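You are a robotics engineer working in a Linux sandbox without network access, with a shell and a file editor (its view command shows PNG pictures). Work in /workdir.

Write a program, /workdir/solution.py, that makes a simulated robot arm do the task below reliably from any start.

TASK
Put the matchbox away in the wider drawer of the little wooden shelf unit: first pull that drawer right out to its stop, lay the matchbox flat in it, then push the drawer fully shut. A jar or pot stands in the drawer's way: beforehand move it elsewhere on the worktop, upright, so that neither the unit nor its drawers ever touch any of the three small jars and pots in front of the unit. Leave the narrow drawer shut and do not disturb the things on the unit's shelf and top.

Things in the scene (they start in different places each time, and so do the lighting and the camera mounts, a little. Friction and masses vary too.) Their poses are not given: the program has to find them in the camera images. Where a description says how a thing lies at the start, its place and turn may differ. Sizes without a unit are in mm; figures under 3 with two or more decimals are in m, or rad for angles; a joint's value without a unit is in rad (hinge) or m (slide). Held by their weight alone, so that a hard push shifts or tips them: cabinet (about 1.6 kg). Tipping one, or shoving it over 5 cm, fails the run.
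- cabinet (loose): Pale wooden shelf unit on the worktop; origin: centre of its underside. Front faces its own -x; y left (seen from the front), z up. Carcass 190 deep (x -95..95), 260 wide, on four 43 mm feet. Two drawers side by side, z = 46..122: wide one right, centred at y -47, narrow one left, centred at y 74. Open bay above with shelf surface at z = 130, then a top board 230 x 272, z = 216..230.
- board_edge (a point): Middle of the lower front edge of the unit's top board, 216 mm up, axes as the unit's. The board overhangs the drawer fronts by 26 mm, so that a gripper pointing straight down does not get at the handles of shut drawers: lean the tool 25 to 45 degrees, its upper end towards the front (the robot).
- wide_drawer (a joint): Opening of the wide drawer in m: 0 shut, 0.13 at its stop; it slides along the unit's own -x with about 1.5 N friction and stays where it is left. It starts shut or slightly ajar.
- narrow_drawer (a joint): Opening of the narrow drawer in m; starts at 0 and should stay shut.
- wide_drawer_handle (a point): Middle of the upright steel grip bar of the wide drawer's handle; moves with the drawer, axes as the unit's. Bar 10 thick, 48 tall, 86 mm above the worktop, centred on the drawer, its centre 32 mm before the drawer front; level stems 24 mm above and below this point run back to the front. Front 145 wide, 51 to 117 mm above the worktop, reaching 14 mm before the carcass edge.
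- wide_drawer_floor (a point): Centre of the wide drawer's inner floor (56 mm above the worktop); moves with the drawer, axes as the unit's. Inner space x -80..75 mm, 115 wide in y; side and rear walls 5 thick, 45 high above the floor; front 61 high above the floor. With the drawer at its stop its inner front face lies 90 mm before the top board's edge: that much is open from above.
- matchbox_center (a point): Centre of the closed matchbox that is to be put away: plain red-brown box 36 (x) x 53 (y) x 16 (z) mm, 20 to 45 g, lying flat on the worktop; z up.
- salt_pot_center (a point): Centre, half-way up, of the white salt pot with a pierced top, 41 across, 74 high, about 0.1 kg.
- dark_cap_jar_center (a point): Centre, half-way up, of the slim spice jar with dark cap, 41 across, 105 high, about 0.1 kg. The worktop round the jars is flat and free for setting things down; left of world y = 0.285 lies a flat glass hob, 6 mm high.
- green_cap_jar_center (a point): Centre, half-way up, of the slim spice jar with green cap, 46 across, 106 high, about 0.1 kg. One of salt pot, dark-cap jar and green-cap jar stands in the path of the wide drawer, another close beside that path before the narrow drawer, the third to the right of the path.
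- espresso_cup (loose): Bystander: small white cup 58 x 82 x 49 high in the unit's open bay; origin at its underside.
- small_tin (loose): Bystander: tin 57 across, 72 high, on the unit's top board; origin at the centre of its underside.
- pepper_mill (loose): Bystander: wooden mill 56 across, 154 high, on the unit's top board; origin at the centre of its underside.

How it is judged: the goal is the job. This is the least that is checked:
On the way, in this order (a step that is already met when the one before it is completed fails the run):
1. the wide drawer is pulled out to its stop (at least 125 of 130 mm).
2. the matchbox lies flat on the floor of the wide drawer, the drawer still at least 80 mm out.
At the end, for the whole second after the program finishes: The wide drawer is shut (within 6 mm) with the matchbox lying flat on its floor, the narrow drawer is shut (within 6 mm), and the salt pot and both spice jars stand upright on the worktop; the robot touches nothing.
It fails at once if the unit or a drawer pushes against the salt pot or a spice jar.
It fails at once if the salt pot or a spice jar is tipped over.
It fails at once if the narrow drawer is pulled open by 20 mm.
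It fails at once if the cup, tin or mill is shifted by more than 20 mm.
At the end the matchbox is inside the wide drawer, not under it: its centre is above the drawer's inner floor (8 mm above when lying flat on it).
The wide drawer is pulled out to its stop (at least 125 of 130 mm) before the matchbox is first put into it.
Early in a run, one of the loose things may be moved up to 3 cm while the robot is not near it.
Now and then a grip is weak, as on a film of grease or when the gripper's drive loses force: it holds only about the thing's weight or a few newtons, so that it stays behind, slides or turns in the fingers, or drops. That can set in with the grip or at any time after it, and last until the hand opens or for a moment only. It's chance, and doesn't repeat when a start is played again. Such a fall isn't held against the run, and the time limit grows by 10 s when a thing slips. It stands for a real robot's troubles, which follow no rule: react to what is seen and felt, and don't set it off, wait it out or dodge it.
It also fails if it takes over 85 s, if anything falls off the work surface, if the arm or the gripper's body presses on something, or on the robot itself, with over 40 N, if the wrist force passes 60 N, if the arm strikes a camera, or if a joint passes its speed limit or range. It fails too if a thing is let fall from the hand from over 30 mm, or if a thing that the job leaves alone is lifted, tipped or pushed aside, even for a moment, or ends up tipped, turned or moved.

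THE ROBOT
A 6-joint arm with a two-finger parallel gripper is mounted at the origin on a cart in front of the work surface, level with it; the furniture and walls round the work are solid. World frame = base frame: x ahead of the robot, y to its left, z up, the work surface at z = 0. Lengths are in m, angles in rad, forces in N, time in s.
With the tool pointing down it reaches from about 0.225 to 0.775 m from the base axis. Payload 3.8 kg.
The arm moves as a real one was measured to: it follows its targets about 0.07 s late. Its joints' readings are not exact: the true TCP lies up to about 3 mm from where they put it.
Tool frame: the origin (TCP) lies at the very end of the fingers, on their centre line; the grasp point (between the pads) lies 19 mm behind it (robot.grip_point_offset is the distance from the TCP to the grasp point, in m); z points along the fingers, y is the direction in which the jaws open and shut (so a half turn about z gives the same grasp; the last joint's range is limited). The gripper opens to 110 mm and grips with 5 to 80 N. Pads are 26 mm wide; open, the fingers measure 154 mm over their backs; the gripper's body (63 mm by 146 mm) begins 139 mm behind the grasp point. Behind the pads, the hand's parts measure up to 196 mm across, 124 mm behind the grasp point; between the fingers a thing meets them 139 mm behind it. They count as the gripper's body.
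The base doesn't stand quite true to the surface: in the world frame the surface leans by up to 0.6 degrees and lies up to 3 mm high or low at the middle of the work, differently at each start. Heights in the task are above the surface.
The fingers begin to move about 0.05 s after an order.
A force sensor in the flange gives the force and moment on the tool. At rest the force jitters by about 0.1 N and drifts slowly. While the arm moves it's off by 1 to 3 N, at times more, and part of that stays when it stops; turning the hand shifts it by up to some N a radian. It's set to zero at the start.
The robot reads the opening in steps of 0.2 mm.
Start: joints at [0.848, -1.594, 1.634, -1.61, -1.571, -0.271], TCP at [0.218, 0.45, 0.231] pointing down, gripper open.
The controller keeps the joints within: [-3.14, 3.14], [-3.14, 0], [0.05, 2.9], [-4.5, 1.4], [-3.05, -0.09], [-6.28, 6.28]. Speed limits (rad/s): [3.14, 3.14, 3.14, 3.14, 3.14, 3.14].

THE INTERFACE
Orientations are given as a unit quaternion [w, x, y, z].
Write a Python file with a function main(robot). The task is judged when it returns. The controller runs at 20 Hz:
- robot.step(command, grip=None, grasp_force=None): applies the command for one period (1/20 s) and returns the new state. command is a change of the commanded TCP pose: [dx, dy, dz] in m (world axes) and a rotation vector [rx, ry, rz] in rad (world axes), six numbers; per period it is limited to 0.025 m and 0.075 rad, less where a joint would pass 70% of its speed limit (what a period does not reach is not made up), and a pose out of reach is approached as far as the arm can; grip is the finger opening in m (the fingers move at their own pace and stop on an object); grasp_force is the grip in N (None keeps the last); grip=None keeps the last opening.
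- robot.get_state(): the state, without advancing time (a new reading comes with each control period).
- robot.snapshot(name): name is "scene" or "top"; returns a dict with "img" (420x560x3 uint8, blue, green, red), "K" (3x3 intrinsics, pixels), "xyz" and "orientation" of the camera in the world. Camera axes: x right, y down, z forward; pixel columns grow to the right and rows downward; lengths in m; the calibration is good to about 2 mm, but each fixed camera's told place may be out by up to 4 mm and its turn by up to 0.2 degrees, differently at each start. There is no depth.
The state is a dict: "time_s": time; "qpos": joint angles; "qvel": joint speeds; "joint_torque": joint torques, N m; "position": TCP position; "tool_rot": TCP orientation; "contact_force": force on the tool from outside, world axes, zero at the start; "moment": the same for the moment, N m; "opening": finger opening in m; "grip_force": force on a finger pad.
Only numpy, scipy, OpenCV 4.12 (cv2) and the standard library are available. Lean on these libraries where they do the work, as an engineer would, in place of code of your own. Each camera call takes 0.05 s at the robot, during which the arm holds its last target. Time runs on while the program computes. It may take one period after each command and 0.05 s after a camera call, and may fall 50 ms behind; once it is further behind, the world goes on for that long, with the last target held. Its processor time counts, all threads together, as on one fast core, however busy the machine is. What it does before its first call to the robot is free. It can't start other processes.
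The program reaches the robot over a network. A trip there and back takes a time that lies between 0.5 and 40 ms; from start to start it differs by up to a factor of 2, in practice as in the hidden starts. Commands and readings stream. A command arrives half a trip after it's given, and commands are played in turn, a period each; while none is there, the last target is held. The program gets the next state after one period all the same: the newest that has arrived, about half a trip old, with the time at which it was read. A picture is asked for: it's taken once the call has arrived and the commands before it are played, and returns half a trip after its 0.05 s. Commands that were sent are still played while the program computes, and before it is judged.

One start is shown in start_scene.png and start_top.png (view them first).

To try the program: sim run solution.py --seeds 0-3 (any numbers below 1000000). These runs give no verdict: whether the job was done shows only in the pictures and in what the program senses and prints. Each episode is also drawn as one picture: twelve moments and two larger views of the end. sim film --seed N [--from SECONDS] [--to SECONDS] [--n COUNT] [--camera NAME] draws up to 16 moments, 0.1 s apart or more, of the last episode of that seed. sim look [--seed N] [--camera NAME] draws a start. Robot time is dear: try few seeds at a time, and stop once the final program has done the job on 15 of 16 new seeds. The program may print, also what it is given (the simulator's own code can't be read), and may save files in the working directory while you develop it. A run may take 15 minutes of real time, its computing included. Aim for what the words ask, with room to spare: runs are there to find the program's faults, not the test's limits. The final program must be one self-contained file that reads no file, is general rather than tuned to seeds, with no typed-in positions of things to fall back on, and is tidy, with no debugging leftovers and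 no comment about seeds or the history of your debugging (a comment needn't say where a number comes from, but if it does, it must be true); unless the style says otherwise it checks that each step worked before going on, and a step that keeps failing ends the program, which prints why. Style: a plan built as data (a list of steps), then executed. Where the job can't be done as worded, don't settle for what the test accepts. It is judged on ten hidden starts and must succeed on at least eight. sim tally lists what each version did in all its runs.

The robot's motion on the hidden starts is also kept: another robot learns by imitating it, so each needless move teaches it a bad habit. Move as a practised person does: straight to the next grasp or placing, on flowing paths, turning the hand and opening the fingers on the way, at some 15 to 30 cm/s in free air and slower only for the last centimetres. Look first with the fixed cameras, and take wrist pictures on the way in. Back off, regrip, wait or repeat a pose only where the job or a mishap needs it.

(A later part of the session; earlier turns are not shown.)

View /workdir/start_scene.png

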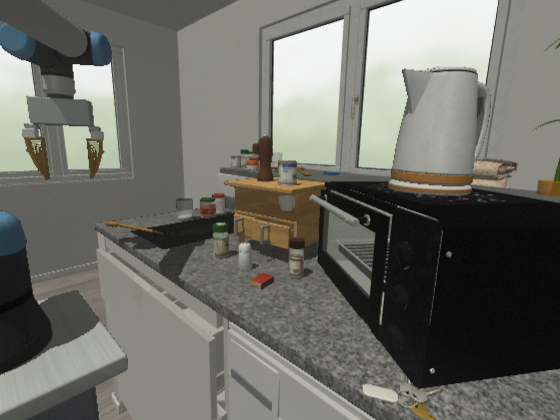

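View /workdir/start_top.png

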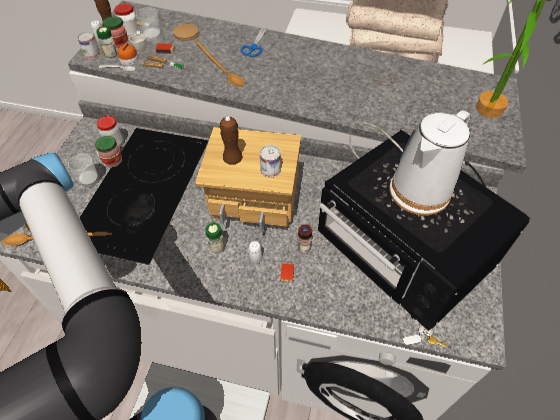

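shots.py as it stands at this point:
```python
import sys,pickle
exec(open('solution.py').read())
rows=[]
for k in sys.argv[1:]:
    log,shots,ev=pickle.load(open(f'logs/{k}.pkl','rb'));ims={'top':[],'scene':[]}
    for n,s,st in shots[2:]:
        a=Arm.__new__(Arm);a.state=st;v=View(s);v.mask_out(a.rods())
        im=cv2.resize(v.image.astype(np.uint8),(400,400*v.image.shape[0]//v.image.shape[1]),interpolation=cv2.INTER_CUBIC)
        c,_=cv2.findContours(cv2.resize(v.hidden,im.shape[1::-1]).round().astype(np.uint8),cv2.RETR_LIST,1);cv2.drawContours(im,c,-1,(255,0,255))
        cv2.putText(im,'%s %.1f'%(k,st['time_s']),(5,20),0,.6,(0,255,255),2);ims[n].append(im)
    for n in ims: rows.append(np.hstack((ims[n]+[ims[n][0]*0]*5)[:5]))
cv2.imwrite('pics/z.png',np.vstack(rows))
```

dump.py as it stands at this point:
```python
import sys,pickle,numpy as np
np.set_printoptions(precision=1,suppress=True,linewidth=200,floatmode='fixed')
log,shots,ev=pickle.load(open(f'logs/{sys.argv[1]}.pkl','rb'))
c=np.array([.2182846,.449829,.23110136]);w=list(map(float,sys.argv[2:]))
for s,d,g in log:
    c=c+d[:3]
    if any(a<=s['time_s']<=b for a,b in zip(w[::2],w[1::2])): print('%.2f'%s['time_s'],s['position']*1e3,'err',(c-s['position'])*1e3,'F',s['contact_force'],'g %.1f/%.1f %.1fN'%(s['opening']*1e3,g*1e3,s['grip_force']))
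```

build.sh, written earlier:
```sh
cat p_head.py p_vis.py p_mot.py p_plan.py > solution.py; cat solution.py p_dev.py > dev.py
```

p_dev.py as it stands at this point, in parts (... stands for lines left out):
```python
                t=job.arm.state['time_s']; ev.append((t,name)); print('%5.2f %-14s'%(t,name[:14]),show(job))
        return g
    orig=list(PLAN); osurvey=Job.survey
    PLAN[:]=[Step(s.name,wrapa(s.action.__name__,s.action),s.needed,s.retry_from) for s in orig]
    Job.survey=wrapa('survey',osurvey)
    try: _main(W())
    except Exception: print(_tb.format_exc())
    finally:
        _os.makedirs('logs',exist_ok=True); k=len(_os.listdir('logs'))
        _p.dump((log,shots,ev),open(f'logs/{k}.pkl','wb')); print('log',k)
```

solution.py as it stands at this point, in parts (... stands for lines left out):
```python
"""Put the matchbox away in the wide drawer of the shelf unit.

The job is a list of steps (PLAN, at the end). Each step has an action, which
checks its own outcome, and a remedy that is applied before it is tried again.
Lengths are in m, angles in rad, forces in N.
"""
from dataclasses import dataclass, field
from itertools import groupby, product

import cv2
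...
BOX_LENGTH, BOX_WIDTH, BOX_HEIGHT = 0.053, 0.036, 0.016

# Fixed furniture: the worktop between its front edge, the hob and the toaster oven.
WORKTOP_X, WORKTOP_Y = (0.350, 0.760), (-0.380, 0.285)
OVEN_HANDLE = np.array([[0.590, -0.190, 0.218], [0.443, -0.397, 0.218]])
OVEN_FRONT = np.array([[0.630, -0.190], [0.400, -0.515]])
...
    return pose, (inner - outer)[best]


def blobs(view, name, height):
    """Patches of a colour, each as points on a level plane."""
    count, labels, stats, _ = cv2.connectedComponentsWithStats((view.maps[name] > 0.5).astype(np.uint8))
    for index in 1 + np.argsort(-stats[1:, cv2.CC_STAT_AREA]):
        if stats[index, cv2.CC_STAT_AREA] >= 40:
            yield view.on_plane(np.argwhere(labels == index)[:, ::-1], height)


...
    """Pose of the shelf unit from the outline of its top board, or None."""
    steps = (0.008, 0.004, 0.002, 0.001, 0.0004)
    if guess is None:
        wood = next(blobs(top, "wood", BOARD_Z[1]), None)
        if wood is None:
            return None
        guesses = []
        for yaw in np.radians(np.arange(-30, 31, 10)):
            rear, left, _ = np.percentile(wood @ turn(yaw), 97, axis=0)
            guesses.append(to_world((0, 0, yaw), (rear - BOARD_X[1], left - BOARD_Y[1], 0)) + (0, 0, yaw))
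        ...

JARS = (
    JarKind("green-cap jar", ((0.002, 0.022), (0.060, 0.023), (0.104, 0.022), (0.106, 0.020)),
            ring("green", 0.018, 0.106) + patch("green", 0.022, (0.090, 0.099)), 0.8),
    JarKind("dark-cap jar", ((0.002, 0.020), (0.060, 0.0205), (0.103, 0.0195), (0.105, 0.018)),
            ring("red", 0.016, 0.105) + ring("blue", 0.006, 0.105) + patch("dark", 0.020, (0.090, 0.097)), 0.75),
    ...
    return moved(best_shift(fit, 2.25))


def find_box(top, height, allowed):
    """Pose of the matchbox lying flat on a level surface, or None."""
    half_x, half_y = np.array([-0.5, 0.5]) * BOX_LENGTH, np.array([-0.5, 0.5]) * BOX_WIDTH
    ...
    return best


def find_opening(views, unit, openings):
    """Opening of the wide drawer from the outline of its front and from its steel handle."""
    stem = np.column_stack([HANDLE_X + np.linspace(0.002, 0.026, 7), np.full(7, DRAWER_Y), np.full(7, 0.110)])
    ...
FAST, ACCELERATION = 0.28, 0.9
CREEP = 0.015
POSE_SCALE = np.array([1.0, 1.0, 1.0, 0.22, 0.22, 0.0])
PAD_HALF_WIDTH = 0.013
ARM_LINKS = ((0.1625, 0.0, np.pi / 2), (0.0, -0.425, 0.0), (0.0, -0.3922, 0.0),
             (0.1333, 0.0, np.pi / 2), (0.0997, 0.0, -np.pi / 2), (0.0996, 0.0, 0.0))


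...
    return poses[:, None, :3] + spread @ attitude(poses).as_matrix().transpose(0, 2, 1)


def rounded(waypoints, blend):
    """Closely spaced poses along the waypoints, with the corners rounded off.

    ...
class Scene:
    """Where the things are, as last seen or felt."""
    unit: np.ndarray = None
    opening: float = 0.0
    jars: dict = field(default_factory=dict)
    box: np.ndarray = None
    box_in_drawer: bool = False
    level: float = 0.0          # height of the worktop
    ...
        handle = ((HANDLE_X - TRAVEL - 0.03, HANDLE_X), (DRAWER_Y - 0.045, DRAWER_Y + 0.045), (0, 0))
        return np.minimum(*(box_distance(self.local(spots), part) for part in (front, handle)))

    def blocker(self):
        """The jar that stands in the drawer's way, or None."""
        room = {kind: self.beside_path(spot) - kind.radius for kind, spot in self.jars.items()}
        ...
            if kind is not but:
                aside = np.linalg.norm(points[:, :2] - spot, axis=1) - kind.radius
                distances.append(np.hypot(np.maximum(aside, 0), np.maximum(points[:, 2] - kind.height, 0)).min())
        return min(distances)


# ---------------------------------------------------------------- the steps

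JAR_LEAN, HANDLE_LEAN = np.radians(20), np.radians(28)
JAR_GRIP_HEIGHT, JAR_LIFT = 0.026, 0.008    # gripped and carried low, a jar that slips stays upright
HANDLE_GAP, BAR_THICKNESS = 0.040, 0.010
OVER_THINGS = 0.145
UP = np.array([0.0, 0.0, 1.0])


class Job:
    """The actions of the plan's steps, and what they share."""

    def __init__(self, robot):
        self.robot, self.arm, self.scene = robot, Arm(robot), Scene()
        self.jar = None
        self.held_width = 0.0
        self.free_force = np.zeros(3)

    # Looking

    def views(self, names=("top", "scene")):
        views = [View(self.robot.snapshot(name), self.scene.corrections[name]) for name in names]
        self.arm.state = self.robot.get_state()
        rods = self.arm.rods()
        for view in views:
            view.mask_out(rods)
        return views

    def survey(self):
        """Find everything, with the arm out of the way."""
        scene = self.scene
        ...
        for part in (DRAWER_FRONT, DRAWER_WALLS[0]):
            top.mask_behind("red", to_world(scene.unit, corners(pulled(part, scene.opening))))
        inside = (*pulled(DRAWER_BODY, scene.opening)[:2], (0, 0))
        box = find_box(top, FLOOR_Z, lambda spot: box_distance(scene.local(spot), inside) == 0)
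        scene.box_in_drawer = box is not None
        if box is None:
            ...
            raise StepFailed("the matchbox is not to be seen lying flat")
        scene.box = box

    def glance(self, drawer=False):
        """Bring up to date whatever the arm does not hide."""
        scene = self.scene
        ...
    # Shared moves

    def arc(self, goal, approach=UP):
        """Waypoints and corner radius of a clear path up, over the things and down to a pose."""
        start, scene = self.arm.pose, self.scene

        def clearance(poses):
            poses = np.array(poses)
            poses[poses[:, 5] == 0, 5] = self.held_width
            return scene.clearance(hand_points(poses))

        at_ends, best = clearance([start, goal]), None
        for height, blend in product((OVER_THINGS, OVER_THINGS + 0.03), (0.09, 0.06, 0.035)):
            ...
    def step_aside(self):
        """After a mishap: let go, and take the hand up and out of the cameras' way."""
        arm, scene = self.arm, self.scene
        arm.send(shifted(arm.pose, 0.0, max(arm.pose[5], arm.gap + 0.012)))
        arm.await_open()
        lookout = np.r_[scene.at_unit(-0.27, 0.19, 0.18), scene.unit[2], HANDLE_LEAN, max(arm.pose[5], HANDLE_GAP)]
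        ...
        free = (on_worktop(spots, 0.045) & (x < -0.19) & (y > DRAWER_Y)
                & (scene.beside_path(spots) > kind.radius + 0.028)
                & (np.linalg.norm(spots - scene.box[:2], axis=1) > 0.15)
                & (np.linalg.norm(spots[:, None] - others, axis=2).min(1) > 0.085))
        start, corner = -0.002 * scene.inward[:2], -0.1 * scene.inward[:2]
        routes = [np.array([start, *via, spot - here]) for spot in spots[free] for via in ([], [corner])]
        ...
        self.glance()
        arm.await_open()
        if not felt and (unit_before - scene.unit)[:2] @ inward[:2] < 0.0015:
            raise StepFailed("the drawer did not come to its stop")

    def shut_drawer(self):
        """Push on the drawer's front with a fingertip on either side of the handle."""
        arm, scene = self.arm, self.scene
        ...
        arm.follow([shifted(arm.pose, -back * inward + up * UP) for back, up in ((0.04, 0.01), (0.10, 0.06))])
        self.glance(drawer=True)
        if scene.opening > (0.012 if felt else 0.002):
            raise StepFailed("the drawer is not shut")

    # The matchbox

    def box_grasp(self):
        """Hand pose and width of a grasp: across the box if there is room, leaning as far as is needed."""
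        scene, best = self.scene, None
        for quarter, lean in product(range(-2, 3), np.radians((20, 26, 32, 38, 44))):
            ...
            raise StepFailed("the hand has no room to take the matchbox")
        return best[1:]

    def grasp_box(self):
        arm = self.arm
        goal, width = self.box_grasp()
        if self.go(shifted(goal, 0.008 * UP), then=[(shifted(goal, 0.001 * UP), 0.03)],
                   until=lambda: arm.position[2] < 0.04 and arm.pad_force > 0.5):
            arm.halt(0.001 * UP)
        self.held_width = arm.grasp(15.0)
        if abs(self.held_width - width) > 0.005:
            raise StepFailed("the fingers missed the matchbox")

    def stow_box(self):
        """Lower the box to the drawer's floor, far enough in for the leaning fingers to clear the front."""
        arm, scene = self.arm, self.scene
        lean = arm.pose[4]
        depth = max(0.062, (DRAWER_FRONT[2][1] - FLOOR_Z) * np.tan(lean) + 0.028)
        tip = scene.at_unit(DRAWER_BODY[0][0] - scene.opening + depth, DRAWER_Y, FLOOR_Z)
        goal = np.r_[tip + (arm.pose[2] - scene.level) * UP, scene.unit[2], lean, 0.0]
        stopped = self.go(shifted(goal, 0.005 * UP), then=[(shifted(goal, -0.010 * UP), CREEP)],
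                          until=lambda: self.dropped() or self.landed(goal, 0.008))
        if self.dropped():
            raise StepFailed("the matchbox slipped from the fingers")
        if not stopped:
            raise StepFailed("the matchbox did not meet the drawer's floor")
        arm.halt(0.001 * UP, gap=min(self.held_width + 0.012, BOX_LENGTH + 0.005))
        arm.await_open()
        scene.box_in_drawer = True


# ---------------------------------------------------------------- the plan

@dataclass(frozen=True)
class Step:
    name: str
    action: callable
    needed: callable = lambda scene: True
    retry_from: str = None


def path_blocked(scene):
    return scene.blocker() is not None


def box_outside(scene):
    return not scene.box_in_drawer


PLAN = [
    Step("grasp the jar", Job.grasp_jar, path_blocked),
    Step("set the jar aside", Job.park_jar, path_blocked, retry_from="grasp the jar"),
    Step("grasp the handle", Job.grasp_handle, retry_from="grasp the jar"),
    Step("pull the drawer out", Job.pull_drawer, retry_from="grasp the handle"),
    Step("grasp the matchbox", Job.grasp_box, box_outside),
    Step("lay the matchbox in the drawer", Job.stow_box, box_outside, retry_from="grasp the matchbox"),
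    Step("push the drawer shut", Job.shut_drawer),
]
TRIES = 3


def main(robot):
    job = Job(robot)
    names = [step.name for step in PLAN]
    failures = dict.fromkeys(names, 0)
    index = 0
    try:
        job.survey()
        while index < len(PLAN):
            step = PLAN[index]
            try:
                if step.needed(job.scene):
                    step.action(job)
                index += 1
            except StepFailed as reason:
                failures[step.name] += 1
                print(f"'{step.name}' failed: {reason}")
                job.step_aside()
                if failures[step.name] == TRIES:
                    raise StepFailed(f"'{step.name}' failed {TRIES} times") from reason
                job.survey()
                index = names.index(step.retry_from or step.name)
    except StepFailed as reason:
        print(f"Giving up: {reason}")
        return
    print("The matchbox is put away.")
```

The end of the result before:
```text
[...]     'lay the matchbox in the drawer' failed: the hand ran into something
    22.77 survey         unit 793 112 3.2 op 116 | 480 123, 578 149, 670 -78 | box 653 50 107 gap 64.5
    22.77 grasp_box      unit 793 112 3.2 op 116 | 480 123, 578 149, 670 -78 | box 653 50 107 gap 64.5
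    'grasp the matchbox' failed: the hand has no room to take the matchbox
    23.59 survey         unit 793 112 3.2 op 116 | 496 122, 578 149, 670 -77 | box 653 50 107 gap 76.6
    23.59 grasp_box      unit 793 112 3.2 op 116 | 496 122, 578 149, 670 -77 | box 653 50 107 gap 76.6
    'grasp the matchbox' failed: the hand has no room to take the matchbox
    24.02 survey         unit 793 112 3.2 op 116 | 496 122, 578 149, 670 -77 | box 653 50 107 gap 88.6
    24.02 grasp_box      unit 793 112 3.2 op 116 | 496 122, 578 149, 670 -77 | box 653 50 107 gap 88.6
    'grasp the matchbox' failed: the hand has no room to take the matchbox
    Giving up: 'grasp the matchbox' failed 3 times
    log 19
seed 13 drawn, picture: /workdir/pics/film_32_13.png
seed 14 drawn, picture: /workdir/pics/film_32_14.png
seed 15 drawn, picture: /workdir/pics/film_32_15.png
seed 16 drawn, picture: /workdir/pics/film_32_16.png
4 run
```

```bash
cd /workdir; python3 shots.py 19 17; cp pics/z.png pics/z2.png; python3 dump.py 19 18.2 19.3 20.3 20.9;  sim film --seed 16 --from 18 --to 21.5 --n 12
```

View /workdir/pics/z2.png

View /workdir/pics/part_2_16.png

```text
18.20 [548.3 -42.4  11.1] err [ 0.1 -0.0 -2.8] F [ 1.2  0.6 -0.7] g 75.1/75.0 0.0N
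18.25 [548.4 -42.4   9.7] err [ 0.0 -0.0 -2.3] F [ 2.0  0.5 -0.8] g 75.1/75.0 0.3N
18.30 [548.4 -42.4   8.4] err [-0.0 -0.0 -1.1] F [1.3 0.9 3.7] g 75.1/0.0 2.4N
18.35 [548.5 -42.4   7.8] err [-0.1 -0.1 -0.5] F [0.9 0.7 6.8] g 73.4/0.0 4.2N
18.40 [548.7 -42.4   7.8] err [-0.4 -0.0 -0.5] F [1.3 0.9 7.5] g 60.9/0.0 4.1N
18.45 [548.8 -42.4   7.9] err [-0.4 -0.0 -0.5] F [1.3 1.0 6.6] g 52.6/0.0 18.2N
18.50 [548.8 -42.4   7.9] err [-0.4 -0.0 -0.5] F [1.0 1.3 6.8] g 52.6/0.0 18.2N
18.55 [548.8 -42.4   7.9] err [-0.5 -0.0  0.6] F [1.0 1.1 6.6] g 52.6/0.0 18.1N
18.60 [548.8 -42.4   8.2] err [-0.4 -0.0  3.6] F [1.6 1.0 5.0] g 52.6/0.0 17.3N
18.65 [548.5 -42.4   9.4] err [-0.1 -0.1  7.8] F [ 2.4  1.3 -0.3] g 52.6/0.0 15.5N
18.70 [548.2 -42.3  12.6] err [ 0.2 -0.1 12.4] F [ 1.1  0.6 -2.4] g 52.6/0.0 15.0N
18.75 [548.1 -42.3  18.0] err [ 0.3 -0.2 16.8] F [-0.1  0.3 -3.5] g 52.6/0.0 15.0N
18.80 [548.1 -42.3  25.7] err [ 0.3 -0.2 21.1] F [ 0.7  0.2 -2.8] g 52.6/0.0 15.0N
18.85 [548.1 -42.3  35.7] err [ 0.3 -0.1 24.8] F [-0.3 -0.3 -2.2] g 52.6/0.0 15.0N
18.90 [547.8 -42.5  47.5] err [ 0.6  0.1 26.9] F [ -1.7   1.9 -15.7] g 52.5/0.0 15.0N
18.95 [547.8 -42.3  60.5] err [ 0.6 -0.1 27.6] F [  1.5   0.8 -11.4] g 52.5/0.0 15.0N
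19.00 [547.9 -42.4  74.4] err [ 0.5 -0.1 27.6] F [  1.8   1.1 -12.3] g 52.5/0.0 15.0N
19.05 [548.0 -42.4  88.3] err [ 0.4  0.0 27.2] F [  1.1   3.1 -11.5] g 52.5/0.0 15.0N
19.10 [548.1 -42.4 102.1] err [ 0.8  0.6 24.7] F [-0.4  1.0 -9.8] g 52.5/0.0 15.0N
19.15 [548.6 -42.4 115.3] err [ 1.4  1.8 19.9] F [ 0.3  1.8 -0.8] g 52.6/0.0 15.0N
19.20 [549.6 -41.8 126.6] err [ 2.0  2.9 14.4] F [ 1.6 -1.0 -0.4] g 52.6/0.0 15.0N
19.25 [550.7 -40.6 135.1] err [3.0 4.2 9.5] F [ 2.2 -0.4 -0.5] g 52.5/0.0 15.0N
19.30 [552.3 -38.8 140.8] err [4.2 5.6 4.8] F [1.2 1.1 0.1] g 52.5/0.0 15.0N
20.30 [612.2  29.6 145.4] err [ 5.6  6.3 -1.8] F [-0.9  0.5 -0.7] g 52.5/0.0 15.0N
20.35 [615.2  33.0 145.0] err [ 4.5  5.1 -5.7] F [-1.7  0.8  1.3] g 52.5/0.0 15.0N
20.40 [617.8  36.0 143.0] err [  3.3   3.7 -10.2] F [-2.1  1.8  0.4] g 52.5/0.0 15.0N
20.45 [619.8  38.3 138.7] err [  2.1   2.3 -14.0] F [-1.5  3.1 -0.4] g 52.5/0.0 15.0N
20.50 [621.2  39.9 132.3] err [  1.0   1.1 -16.3] F [-0.0  2.7  0.8] g 52.5/0.0 15.0N
20.55 [621.9  40.8 124.3] err [  0.3   0.2 -17.2] F [-1.0  1.2  0.4] g 52.5/0.0 15.0N
20.60 [622.3  41.2 115.5] err [  0.0  -0.2 -17.3] F [-1.0  1.0 -0.3] g 52.5/0.0 15.0N
20.65 [622.3  41.3 106.6] err [ -0.0  -0.2 -17.3] F [-2.2  1.2 -1.3] g 52.5/0.0 15.0N
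20.70 [622.3  41.2  97.7] err [ -0.0  -0.2 -16.8] F [-1.5  1.4 -0.6] g 52.5/0.0 15.0N
20.75 [622.9  41.5  89.7] err [ -0.6  -0.5 -15.3] F [-1.7 13.7 11.3] g 52.3/0.0 25.5N
20.80 [624.2  41.4  83.6] err [ -1.9  -0.4 -13.4] F [-4.0  7.5 29.1] g 52.3/0.0 36.3N
20.85 [624.0  41.5  77.3] err [ 0.2 -0.0  6.2] F [-5.2  5.0 12.3] g 52.5/0.0 31.0N
20.90 [622.2  41.7  74.7] err [ 2.0 -0.3  8.8] F [ -3.2   1.0 -10.4] g 52.5/64.5 15.0N
picture: /workdir/pics/part_2_16.png
```

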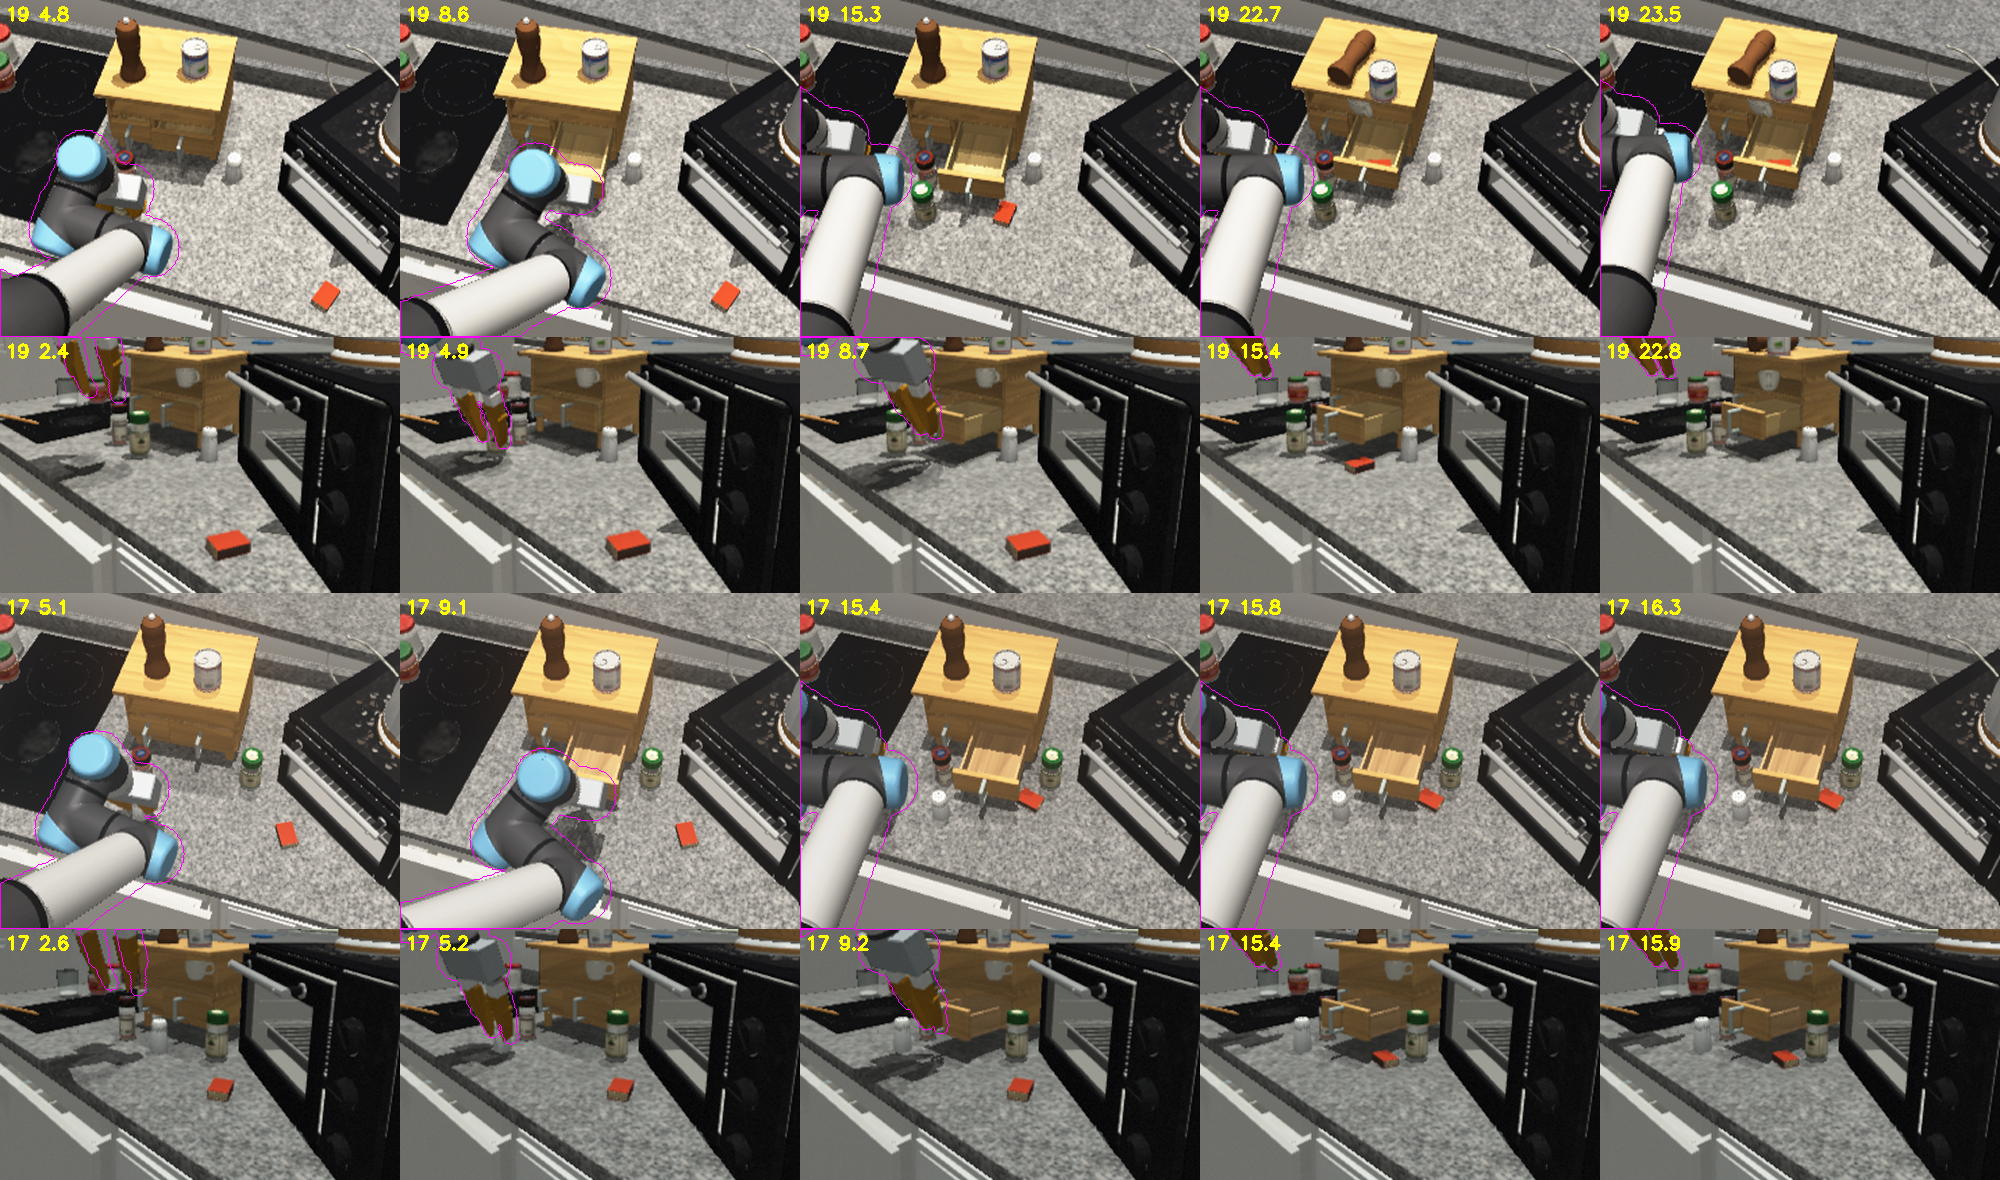

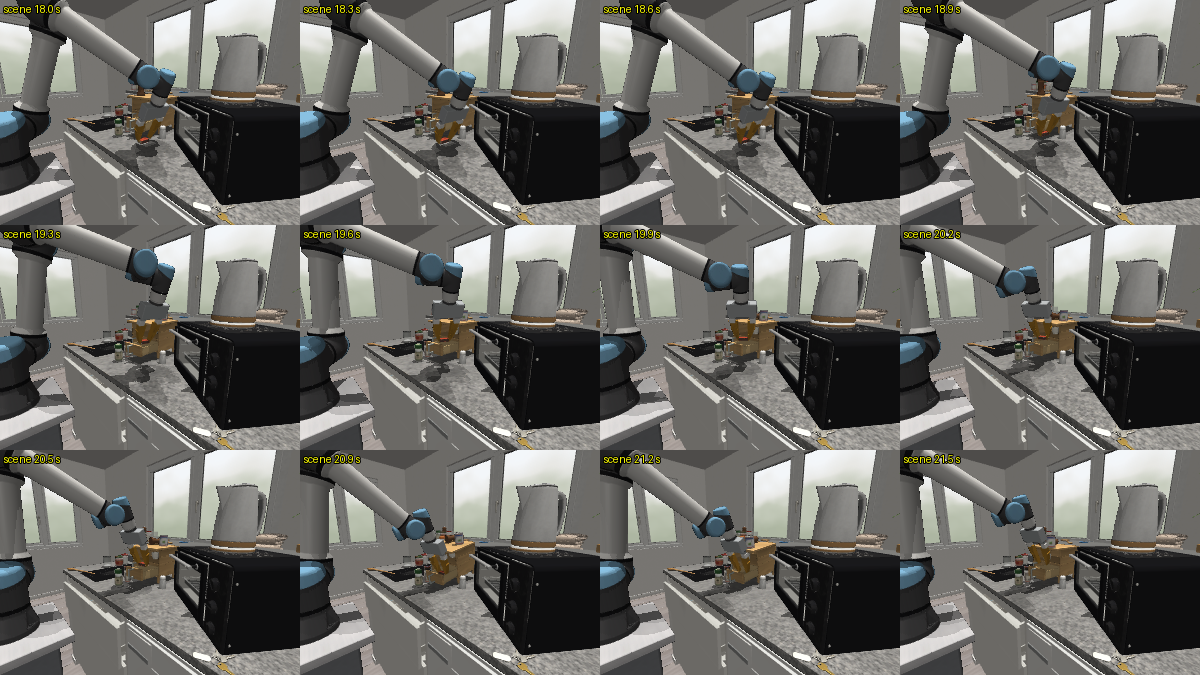

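```bash
cd /workdir; python3 - <<'E'
def rep(a,b):
    global s
    assert s.count(a)==1,(s.count(a),a)
    s=s.replace(a,b)
def between(a,b,new):
    global s
    i=s.index(a);j=s.index(b,i) if b else len(s);s=s[:i]+new+s[j:]
s=open('p_head.py').read()
rep('(-0.380, 0.285)','(-0.450, 0.285)')
between('The job is a list','Lengths are','''The job is a list of steps (PLAN, at the end). Each step says when it is needed and
checks its own outcome. After a mishap the hand steps aside, everything is looked
at afresh, and the plan is gone through again, skipping what is already done.
''')
open('p_head.py','w').write(s)

s=open('p_vis.py').read()
rep('0.099)), 0.8)','0.099)), 0.75)')
between('def find_box','def find_opening','''def fit_box(top, points):
    """Pose of the matchbox lying flat under a red patch (points on a level plane), and the fit's quality."""
    half_x, half_y = np.array([-0.5, 0.5]) * BOX_LENGTH, np.array([-0.5, 0.5]) * BOX_WIDTH
    x, y, height = points.mean(0)
    pose, contrast = max(
        (fit_rectangle(top, "red", half_x, half_y, height, (x, y, np.arctan2(axis[1], axis[0])),
                       (0.004, 0.002, 0.001, 0.0004)) for axis in np.linalg.eigh(np.cov(points[:, :2].T))[1].T),
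        key=lambda fit: seen_mean(fit[1]))
    seen = seen_mean(contrast)
    return pose, seen if seen > 0.15 and np.nanmean(contrast) > 0.55 else 0.0


''')
rep('''def blobs(view, name, height):
    """Patches of a colour, each as points on a level plane."""''','''def blobs(view, name):
    """Patches of a colour as pixels, the largest first."""''')
rep("yield view.on_plane(np.argwhere(labels == index)[:, ::-1], height)","yield np.argwhere(labels == index)[:, ::-1]")
rep(">= 40:",">= 25:")
rep('''        wood = next(blobs(top, "wood", BOARD_Z[1]), None)
        if wood is None:
            return None
        guesses = []
''','''        pixels = next(blobs(top, "wood"), None)
        if pixels is None:
            return None
        wood, guesses = top.on_plane(pixels, BOARD_Z[1]), []
''')
open('p_vis.py','w').write(s)

s=open('p_mot.py').read()
rep('''def rounded(waypoints''','''def box_points(poses, width):
    """Points round the matchbox, gripped level across `width`, for each of the hand poses."""
    half = np.linspace(-0.5, 0.5, 5)
    points = grid(half * (BOX_LENGTH + BOX_WIDTH - width), half * width, (-0.005, BOX_HEIGHT - 0.005))
    poses = np.atleast_2d(poses)
    return placed(poses[:, [0, 1, 3]], points) + poses[:, None, :3] * (0, 0, 1)


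def rounded(waypoints''')
rep('PAD_HALF_WIDTH = 0.013\n','PAD_HALF_WIDTH = 0.013\nUP = np.array([0.0, 0.0, 1.0])\n')
open('p_mot.py','w').write(s)

s=open('p_plan.py').read()
rep('UP = np.array([0.0, 0.0, 1.0])\n','')
rep('''    opening: float = 0.0
''','''    opening: float = 0.0
    stop_reached: bool = False
''')
rep('''        return min(distances)
''','''        return min(distances)

    def box_grasp(self):
        """Hand pose and width of a grasp of the matchbox, or None if there is no room for one.

        Best is to grip across the box's width and to lean little.
        """
        options = []
        for quarter, lean in product(range(-2, 3), np.radians((20, 26, 32, 38, 44))):
            yaw = wrap(self.box[2], np.pi) + quarter * np.pi / 2
            width = BOX_LENGTH if quarter % 2 else BOX_WIDTH
            if abs(yaw) < np.radians(100):
                options.append((0.5 * width + 0.005 * lean + 0.001 * abs(yaw), yaw, lean, width))
        best, best_merit, ample = None, -np.inf, 0.02
        for cost, yaw, lean, width in sorted(options):
            if ample - cost < best_merit:
                break
            tip = to_world((*self.box[:2], yaw), (0.004, 0.0, self.level + PAD_HALF_WIDTH * np.sin(lean)))
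            pose = np.r_[tip, yaw, lean, width + 0.022]
            rising = [shifted(pose, z * UP) for z in np.arange(0.0, 0.13, 0.025)]
            room = min(self.clearance(np.hstack([hand_points(rising), box_points(rising, width)])), ample)
            if room > 0.006 and room - cost > best_merit:
                best, best_merit = (pose, width), room - cost
        return best

    def box_hemmed_in(self):
        """Whether the matchbox lies too close to the open drawer to be taken."""
        if self.box_in_drawer:
            return False
        underneath = box_distance(self.local(self.box[:2]), (*pulled(DRAWER_BODY, TRAVEL)[:2], (0, 0))) == 0
        return underneath or replace(self, opening=TRAVEL).box_grasp() is None
''')
between('        box = find_box(top, FLOOR_Z','    def glance','''        fits = []
        for pixels in blobs(top, "red"):
            points = top.on_plane(pixels, FLOOR_Z + BOX_HEIGHT)
            in_drawer = box_distance(scene.local(points.mean(0)[:2]), inside) == 0
            if not in_drawer:
                points = top.on_plane(pixels, BOX_HEIGHT)
            if in_drawer or on_worktop(points.mean(0)[:2]):
                fits.append((*fit_box(top, points), in_drawer))
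        pose, quality, in_drawer = max(fits, key=lambda fit: fit[1], default=(None, 0.0, False))
        if quality == 0:
            raise StepFailed("the matchbox is not to be seen lying flat")
        scene.box, scene.box_in_drawer = pose, in_drawer

''')
rep('''            poses[poses[:, 5] == 0, 5] = self.held_width
            return scene.clearance(hand_points(poses))
''','''            if goal[5] > 0:
                return scene.clearance(hand_points(poses))
            poses[:, 5] = self.held_width
            return scene.clearance(np.hstack([hand_points(poses), box_points(poses, self.held_width)]))
''')
rep('''path up, over the things and down to a pose."""''','''path up, over the things and down to a pose.

        A pose with the jaws ordered shut means that the matchbox is in the hand.
        """''')
rep("max(arm.pose[5], arm.gap + 0.012)","arm.pose[5] or arm.gap + 0.008")
rep('''            raise StepFailed("the drawer did not come to its stop")
''','''            raise StepFailed("the drawer did not come to its stop")
        scene.stop_reached = True
''')
rep('''            raise StepFailed("the drawer is not shut")
''','''            raise StepFailed("the drawer is not shut")
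        scene.opening = 0.0
''')
between('    def box_grasp(self):\n        """Hand pose and width of a grasp: across',None,'''    def grasp_box(self):
        arm, grasp = self.arm, self.scene.box_grasp()
        if grasp is None:
            raise StepFailed("the hand has no room to take the matchbox")
        goal, width = grasp
        touched = self.go(shifted(goal, 0.007 * UP), then=[(shifted(goal, -0.001 * UP), 0.03)],
                          until=lambda: arm.position[2] < 0.04 and arm.pad_force > 0.3)
        arm.halt(0.001 * UP if touched else 0.0, gap=0.0)
        self.held_width = arm.grasp(15.0)
        if abs(self.held_width - width) > 0.005:
            raise StepFailed("the fingers missed the matchbox")

    def lay_box(self, goal):
        """Carry the matchbox over to a hand pose, set it down by feel and let go."""
        arm = self.arm
        stopped = self.go(shifted(goal, 0.005 * UP), then=[(shifted(goal, -0.010 * UP), CREEP)],
                          until=lambda: self.dropped() or self.landed(goal, 0.008))
        if self.dropped():
            raise StepFailed("the matchbox slipped from the fingers")
        if not stopped:
            raise StepFailed("the matchbox met nothing to lie on")
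        arm.halt(0.001 * UP, gap=min(self.held_width + 0.012, BOX_LENGTH + 0.005))
        arm.await_open()

    def stow_box(self):
        """Lay the matchbox far enough into the drawer for the leaning fingers to clear its front."""
        arm, scene = self.arm, self.scene
        lean = arm.pose[4]
        depth = max(0.062, (DRAWER_FRONT[2][1] - FLOOR_Z) * np.tan(lean) + 0.028)
        floor = scene.at_unit(DRAWER_BODY[0][0] - scene.opening + depth, DRAWER_Y, FLOOR_Z)
        self.lay_box(np.r_[floor + (arm.pose[2] - scene.level) * UP, scene.unit[2], lean, 0.0])
        scene.box_in_drawer = True

    def move_box_clear(self):
        """Lay the matchbox on the nearest open stretch of worktop."""
        arm, scene = self.arm, self.scene
        spots = scene.box[:2] + grid(*[np.arange(-0.3, 0.3, 0.01)] * 2)
        spots = spots[on_worktop(spots, 0.05) & (scene.beside_path(spots) > 0.08)
                      & (rod_distance(spots, *OVEN_HANDLE[:, :2]) > 0.12)
                      & (scene.jar_distance(spots) > 0.12) & (scene.local(spots)[:, 0] < -0.2)]
        if not len(spots):
            raise StepFailed("there is no free spot for the matchbox")
        offset = min(spots - scene.box[:2], key=np.linalg.norm)
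        self.lay_box(shifted(arm.pose, np.r_[offset, 0.0]))
        scene.box = scene.box + np.r_[offset, 0.0]


# ---------------------------------------------------------------- the plan

@dataclass(frozen=True)
class Step:
    name: str
    action: Callable[[Job], None]
    needed: Callable[[Scene], bool]


def path_blocked(scene):
    return not scene.stop_reached and scene.blocker() is not None


def drawer_in_the_way(scene):
    return scene.opening > 0.04 and scene.box_hemmed_in()


def drawer_to_pull(scene):
    return not scene.box_in_drawer and not (scene.stop_reached and scene.opening > TRAVEL - 0.012)


def box_outside(scene):
    return not scene.box_in_drawer


PLAN = [
    Step("grasp the jar", Job.grasp_jar, path_blocked),
    Step("set the jar aside", Job.park_jar, path_blocked),
    # These three are for a matchbox that has fallen right beside the drawer.
    Step("push the drawer out of the way", Job.shut_drawer, drawer_in_the_way),
    Step("take the matchbox from beside the drawer", Job.grasp_box, Scene.box_hemmed_in),
    Step("lay the matchbox in the open", Job.move_box_clear, Scene.box_hemmed_in),
    Step("grasp the handle", Job.grasp_handle, drawer_to_pull),
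    Step("pull the drawer out", Job.pull_drawer, drawer_to_pull),
    Step("grasp the matchbox", Job.grasp_box, box_outside),
    Step("lay the matchbox in the drawer", Job.stow_box, box_outside),
    Step("push the drawer shut", Job.shut_drawer, lambda scene: True),
]
TRIES = 3


def execute(plan, job):
    """Carry out the steps that are needed, starting over with a fresh look after a mishap."""
    failures = Counter()
    while True:
        job.survey()
        for step in plan:
            try:
                if step.needed(job.scene):
                    step.action(job)
            except StepFailed as reason:
                print(f"Step '{step.name}' failed: {reason}.")
                failures[step] += 1
                job.step_aside()
                if failures[step] == TRIES:
                    raise StepFailed(f"step '{step.name}' failed {TRIES} times") from reason
                break
        else:
            return


def main(robot):
    try:
        execute(PLAN, Job(robot))
        print("The matchbox is put away.")
    except StepFailed as reason:
        print(f"Giving up: {reason}.")
''')
rep('''    def blocker(self):''','''    def jar_distance(self, spots, but=None):
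        """Distance of spots from the nearest jar's centre."""
        return np.min([np.linalg.norm(spots - spot, axis=1) for kind, spot in self.jars.items() if kind is not but], 0)

    def blocker(self):''')
rep("(np.linalg.norm(spots[:, None] - others, axis=2).min(1) > 0.085)","(scene.jar_distance(spots, kind) > 0.085)")
open('p_plan.py','w').write(s)
s=open('p_head.py').read()
rep('from dataclasses import dataclass, field\n','from collections import Counter\nfrom collections.abc import Callable\nfrom dataclasses import dataclass, field, replace\n')
open('p_head.py','w').write(s)
for f in('p_dev.py','p_fault.py'):
    s=open(f).read(); rep(',s.retry_from',''); open(f,'w').write(s)
E
sh build.sh; cat > t3.py <<'E'
import pickle,time
exec(open('solution.py').read())
np.set_printoptions(precision=3,suppress=True)
for k in range(12,20):
    log,shots,ev=pickle.load(open(f'logs/{k}.pkl','rb'))
    for i in range(1,len(shots)-1):
        if shots[i][0]=='top' and shots[i][2]['position'][1]>.2 and shots[i][2]['time_s']>13:
            top,side=View(shots[i][1]),View(shots[i+1][1]);a=Arm.__new__(Arm);a.state=shots[i][2];top.mask_out(a.rods());side.mask_out(a.rods())
            j=Job.__new__(Job);u=find_unit(top);j.scene=sc=Scene(unit=u);sc.opening=find_opening((top,side),u,np.arange(0,.131,.002))
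            sc.jars={JARS[0]:to_world(u,(-.13,-.175,0))[:2]}
            t=time.process_time()
            try: j.locate_box(top);print(k,i,sc.local(sc.box[:2]),sc.box_in_drawer,'hemmed',sc.box_hemmed_in(),replace(sc,opening=0).box_grasp(),round(time.process_time()-t,3))
            except StepFailed as e: print(k,i,e)
E
python3 t3.py; sim run fault.py --seeds 13-13;sim run fault.py --seeds 16-17
```

```text
13 9 [-0.181 -0.063  0.   ] True hemmed False (array([0.602, 0.039, 0.004, 0.044, 0.349, 0.058]), 0.036) 0.034
14 10 [-0.291 -0.276  0.   ] False hemmed False (array([ 0.464, -0.206,  0.004, -0.826,  0.349,  0.058]), 0.036) 0.032
14 14 [-0.222 -0.216  0.   ] False hemmed False (array([ 0.523, -0.134,  0.004, -0.041,  0.349,  0.058]), 0.036) 0.032
15 9 [-0.219 -0.194  0.   ] False hemmed True (array([ 0.563, -0.153,  0.009, -1.026,  0.768,  0.075]), 0.053) 0.054
16 7 [-0.169 -0.071  0.   ] True hemmed False (array([0.556, 0.019, 0.004, 0.402, 0.349, 0.058]), 0.036) 0.026
17 7 [-0.2   -0.139  0.   ] False hemmed True (array([ 0.578, -0.096,  0.004, -0.293,  0.349,  0.075]), 0.053) 0.048
17 9 [-0.201 -0.138  0.   ] False hemmed True (array([ 0.578, -0.095,  0.004, -0.298,  0.349,  0.075]), 0.053) 0.046
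17 11 [-0.2   -0.139  0.   ] False hemmed True (array([ 0.578, -0.096,  0.004, -0.293,  0.349,  0.075]), 0.053) 0.046
18 7 [-0.246 -0.252  0.   ] False hemmed False (array([ 0.482, -0.167,  0.004,  0.699,  0.349,  0.058]), 0.036) 0.025
19 7 [-0.245 -0.124  0.   ] False hemmed True (array([ 0.55 , -0.046,  0.004, -0.063,  0.349,  0.058]), 0.036) 0.056
19 9 [-0.183 -0.071  0.   ] True hemmed False (array([0.616, 0.033, 0.004, 0.303, 0.349, 0.075]), 0.053) 0.031
19 11 [-0.183 -0.071  0.   ] True hemmed False (array([0.616, 0.033, 0.004, 0.303, 0.349, 0.075]), 0.053) 0.034
19 13 [-0.183 -0.071  0.   ] True hemmed False (array([0.616, 0.033, 0.004, 0.303, 0.349, 0.075]), 0.053) 0.034
seed 13: ran (38.8 s, 0.2 s of it while the program computed)
  peaks (forces smoothed over 0.04 s; joint_speed as a share of its limit): {'wrist_N': 10.95, 'joint_speed': 0.53}
  printed:
     0.22 survey         unit 766 58 4.0 op 0 | 637 -123, 572 112, 574 -5 | box 527 -207 -153 gap 110.5
     3.74 grasp_jar      unit 766 58 4.0 op 0 | 637 -123, 572 112, 574 -5 | box 527 -207 -153 gap 35.6
       inject park_jar tick 7 [ 0.573 -0.     0.035]
     5.20 park_jar       unit 766 58 4.0 op 0 | 637 -123, 572 112, 474 85 | box 521 -234 -153 gap 56.8
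     7.36 grasp_handle   unit 766 58 4.0 op 0 | 637 -123, 572 112, 474 85 | box 521 -234 -153 gap 7.4
     9.17 pull_drawer    unit 764 58 3.7 op 130 | 637 -123, 572 112, 474 85 | box 521 -234 -153 gap 38.4
    11.97 grasp_box      unit 764 58 3.7 op 130 | 637 -123, 572 112, 474 85 | box 521 -234 -153 gap 52.3
       inject stow_box tick 24 [ 0.562 -0.138  0.146]
    13.57 stow_box       unit 764 58 3.7 op 130 | 637 -123, 572 112, 474 85 | box 521 -234 -153 gap 41.2
    Step 'lay the matchbox in the drawer' failed: the matchbox slipped from the fingers.
    15.42 survey         unit 764 58 3.5 op 128 | 637 -123, 572 112, 488 87 | box 583 -88 66 gap 49.2
    19.77 shut_drawer    unit 765 58 4.0 op 0 | 637 -123, 572 112, 488 87 | box 583 -87 66 gap 39.9
    21.68 grasp_box      unit 765 58 4.0 op 0 | 637 -123, 572 112, 488 87 | box 583 -87 66 gap 52.5
    23.98 move_box_clear unit 765 58 4.0 op 0 | 637 -123, 572 112, 488 87 | box 473 -137 66 gap 56.8
    26.38 grasp_handle   unit 765 58 4.0 op 0 | 637 -123, 572 112, 488 87 | box 473 -137 66 gap 7.4
    28.28 pull_drawer    unit 762 58 3.5 op 130 | 637 -123, 572 112, 488 87 | box 473 -136 66 gap 38.4
    30.83 grasp_box      unit 762 58 3.5 op 130 | 637 -123, 572 112, 488 87 | box 473 -136 66 gap 35.5
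    33.53 stow_box       unit 762 58 3.5 op 130 | 637 -123, 572 112, 488 87 | box 473 -136 66 gap 46.4
    37.49 shut_drawer    unit 764 58 3.8 op 0 | 637 -123, 572 112, 488 87 | box 473 -136 66 gap 39.9
    The matchbox is put away.
    log 20
seed 13 drawn, picture: /workdir/pics/film_33_13.png
1 run
seed 16: ran (37.72 s, 0.14 s of it while the program computed)
  peaks (forces smoothed over 0.04 s; joint_speed as a share of its limit): {'wrist_N': 13.24, 'joint_speed': 0.31}
  printed:
     0.24 survey         unit 777 105 6.5 op 10 | 560 43, 580 147, 670 -77 | box 435 -322 159 gap 110.5
     3.56 grasp_jar      unit 777 105 6.5 op 10 | 560 43, 580 147, 670 -77 | box 435 -322 159 gap 44.1
       inject park_jar tick 12 [0.536 0.074 0.034]
     4.88 park_jar       unit 777 105 6.5 op 10 | 480 123, 580 147, 669 -77 | box 428 -339 159 gap 65.3
     7.08 grasp_handle   unit 777 105 6.5 op 10 | 480 123, 580 147, 669 -77 | box 428 -339 159 gap 6.8
     8.70 pull_drawer    unit 777 105 6.7 op 130 | 480 123, 580 147, 669 -77 | box 428 -339 159 gap 38.3
    11.65 grasp_box      unit 777 105 6.7 op 130 | 480 123, 580 147, 669 -77 | box 428 -339 159 gap 35.6
       inject stow_box tick 28 [ 0.519 -0.165  0.146]
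    13.45 stow_box       unit 777 105 6.7 op 130 | 480 123, 580 147, 669 -77 | box 428 -339 159 gap 27.2
    Step 'lay the matchbox in the drawer' failed: the matchbox slipped from the fingers.
    15.38 survey         unit 777 105 6.7 op 128 | 480 123, 579 147, 669 -77 | box 549 -47 176 gap 39.9
    19.71 shut_drawer    unit 776 105 6.8 op 0 | 480 123, 579 147, 669 -77 | box 549 -47 176 gap 39.9
    21.46 grasp_box      unit 776 105 6.8 op 0 | 480 123, 579 147, 669 -77 | box 549 -47 176 gap 35.6
    23.76 move_box_clear unit 776 105 6.8 op 0 | 480 123, 579 147, 669 -77 | box 499 -107 176 gap 46.4
    26.11 grasp_handle   unit 776 105 6.8 op 0 | 480 123, 579 147, 669 -77 | box 499 -107 176 gap 6.6
    27.98 pull_drawer    unit 775 104 6.7 op 130 | 480 123, 579 147, 669 -77 | box 499 -110 176 gap 38.3
    30.02 grasp_box      unit 775 104 6.7 op 130 | 480 123, 579 147, 669 -77 | box 499 -110 176 gap 35.5
    32.38 stow_box       unit 775 104 6.7 op 130 | 480 123, 579 147, 669 -77 | box 499 -110 176 gap 46.2
    36.40 shut_drawer    unit 775 104 6.7 op 0 | 480 123, 579 147, 670 -77 | box 499 -110 176 gap 39.9
    The matchbox is put away.
    log 22
seed 17: ran (21.62 s, 0.14 s of it while the program computed)
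  peaks (forces smoothed over 0.04 s; joint_speed as a share of its limit): {'wrist_N': 8.92, 'joint_speed': 0.29}
  printed:
     0.23 survey         unit 782 87 6.5 op 2 | 577 5, 693 -95, 559 130 | box 474 -208 166 gap 110.5
     3.70 grasp_jar      unit 782 87 6.5 op 2 | 577 5, 693 -95, 559 130 | box 474 -208 166 gap 43.9
       inject park_jar tick 7 [0.574 0.005 0.035]
     4.45 park_jar       unit 782 87 6.5 op 2 | 577 5, 693 -95, 559 130 | box 474 -208 166 gap 30.4
    Step 'set the jar aside' failed: the green-cap jar slipped from the fingers.
     6.51 survey         unit 782 87 6.5 op 2 | 540 8, 693 -95, 559 130 | box 474 -225 166 gap 39.9
     8.68 grasp_jar      unit 782 87 6.5 op 2 | 540 8, 693 -95, 559 130 | box 474 -225 166 gap 44.1
    10.49 park_jar       unit 782 87 6.5 op 2 | 430 8, 693 -95, 559 130 | box 474 -225 166 gap 65.5
    12.74 grasp_handle   unit 782 87 6.5 op 2 | 430 8, 693 -95, 559 130 | box 474 -225 166 gap 7.4
    14.45 pull_drawer    unit 781 86 6.3 op 130 | 430 8, 693 -95, 559 130 | box 474 -225 166 gap 38.4
    16.90 grasp_box      unit 781 86 6.3 op 130 | 430 8, 693 -95, 559 130 | box 474 -225 166 gap 35.5
       inject stow_box tick 24 [ 0.55  -0.104  0.146]
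    18.50 stow_box       unit 781 86 6.3 op 130 | 430 8, 693 -95, 559 130 | box 474 -225 166 gap 24.4
    Step 'lay the matchbox in the drawer' failed: the matchbox slipped from the fingers.
    20.31 survey         unit 781 86 6.3 op 128 | 427 9, 693 -95, 559 131 | box 474 -225 166 gap 39.9
    Giving up: the matchbox is not to be seen lying flat.
    log 21
seed 16 drawn, picture: /workdir/pics/film_35_16.png
seed 17 drawn, picture: /workdir/pics/film_35_17.png
2 run
```

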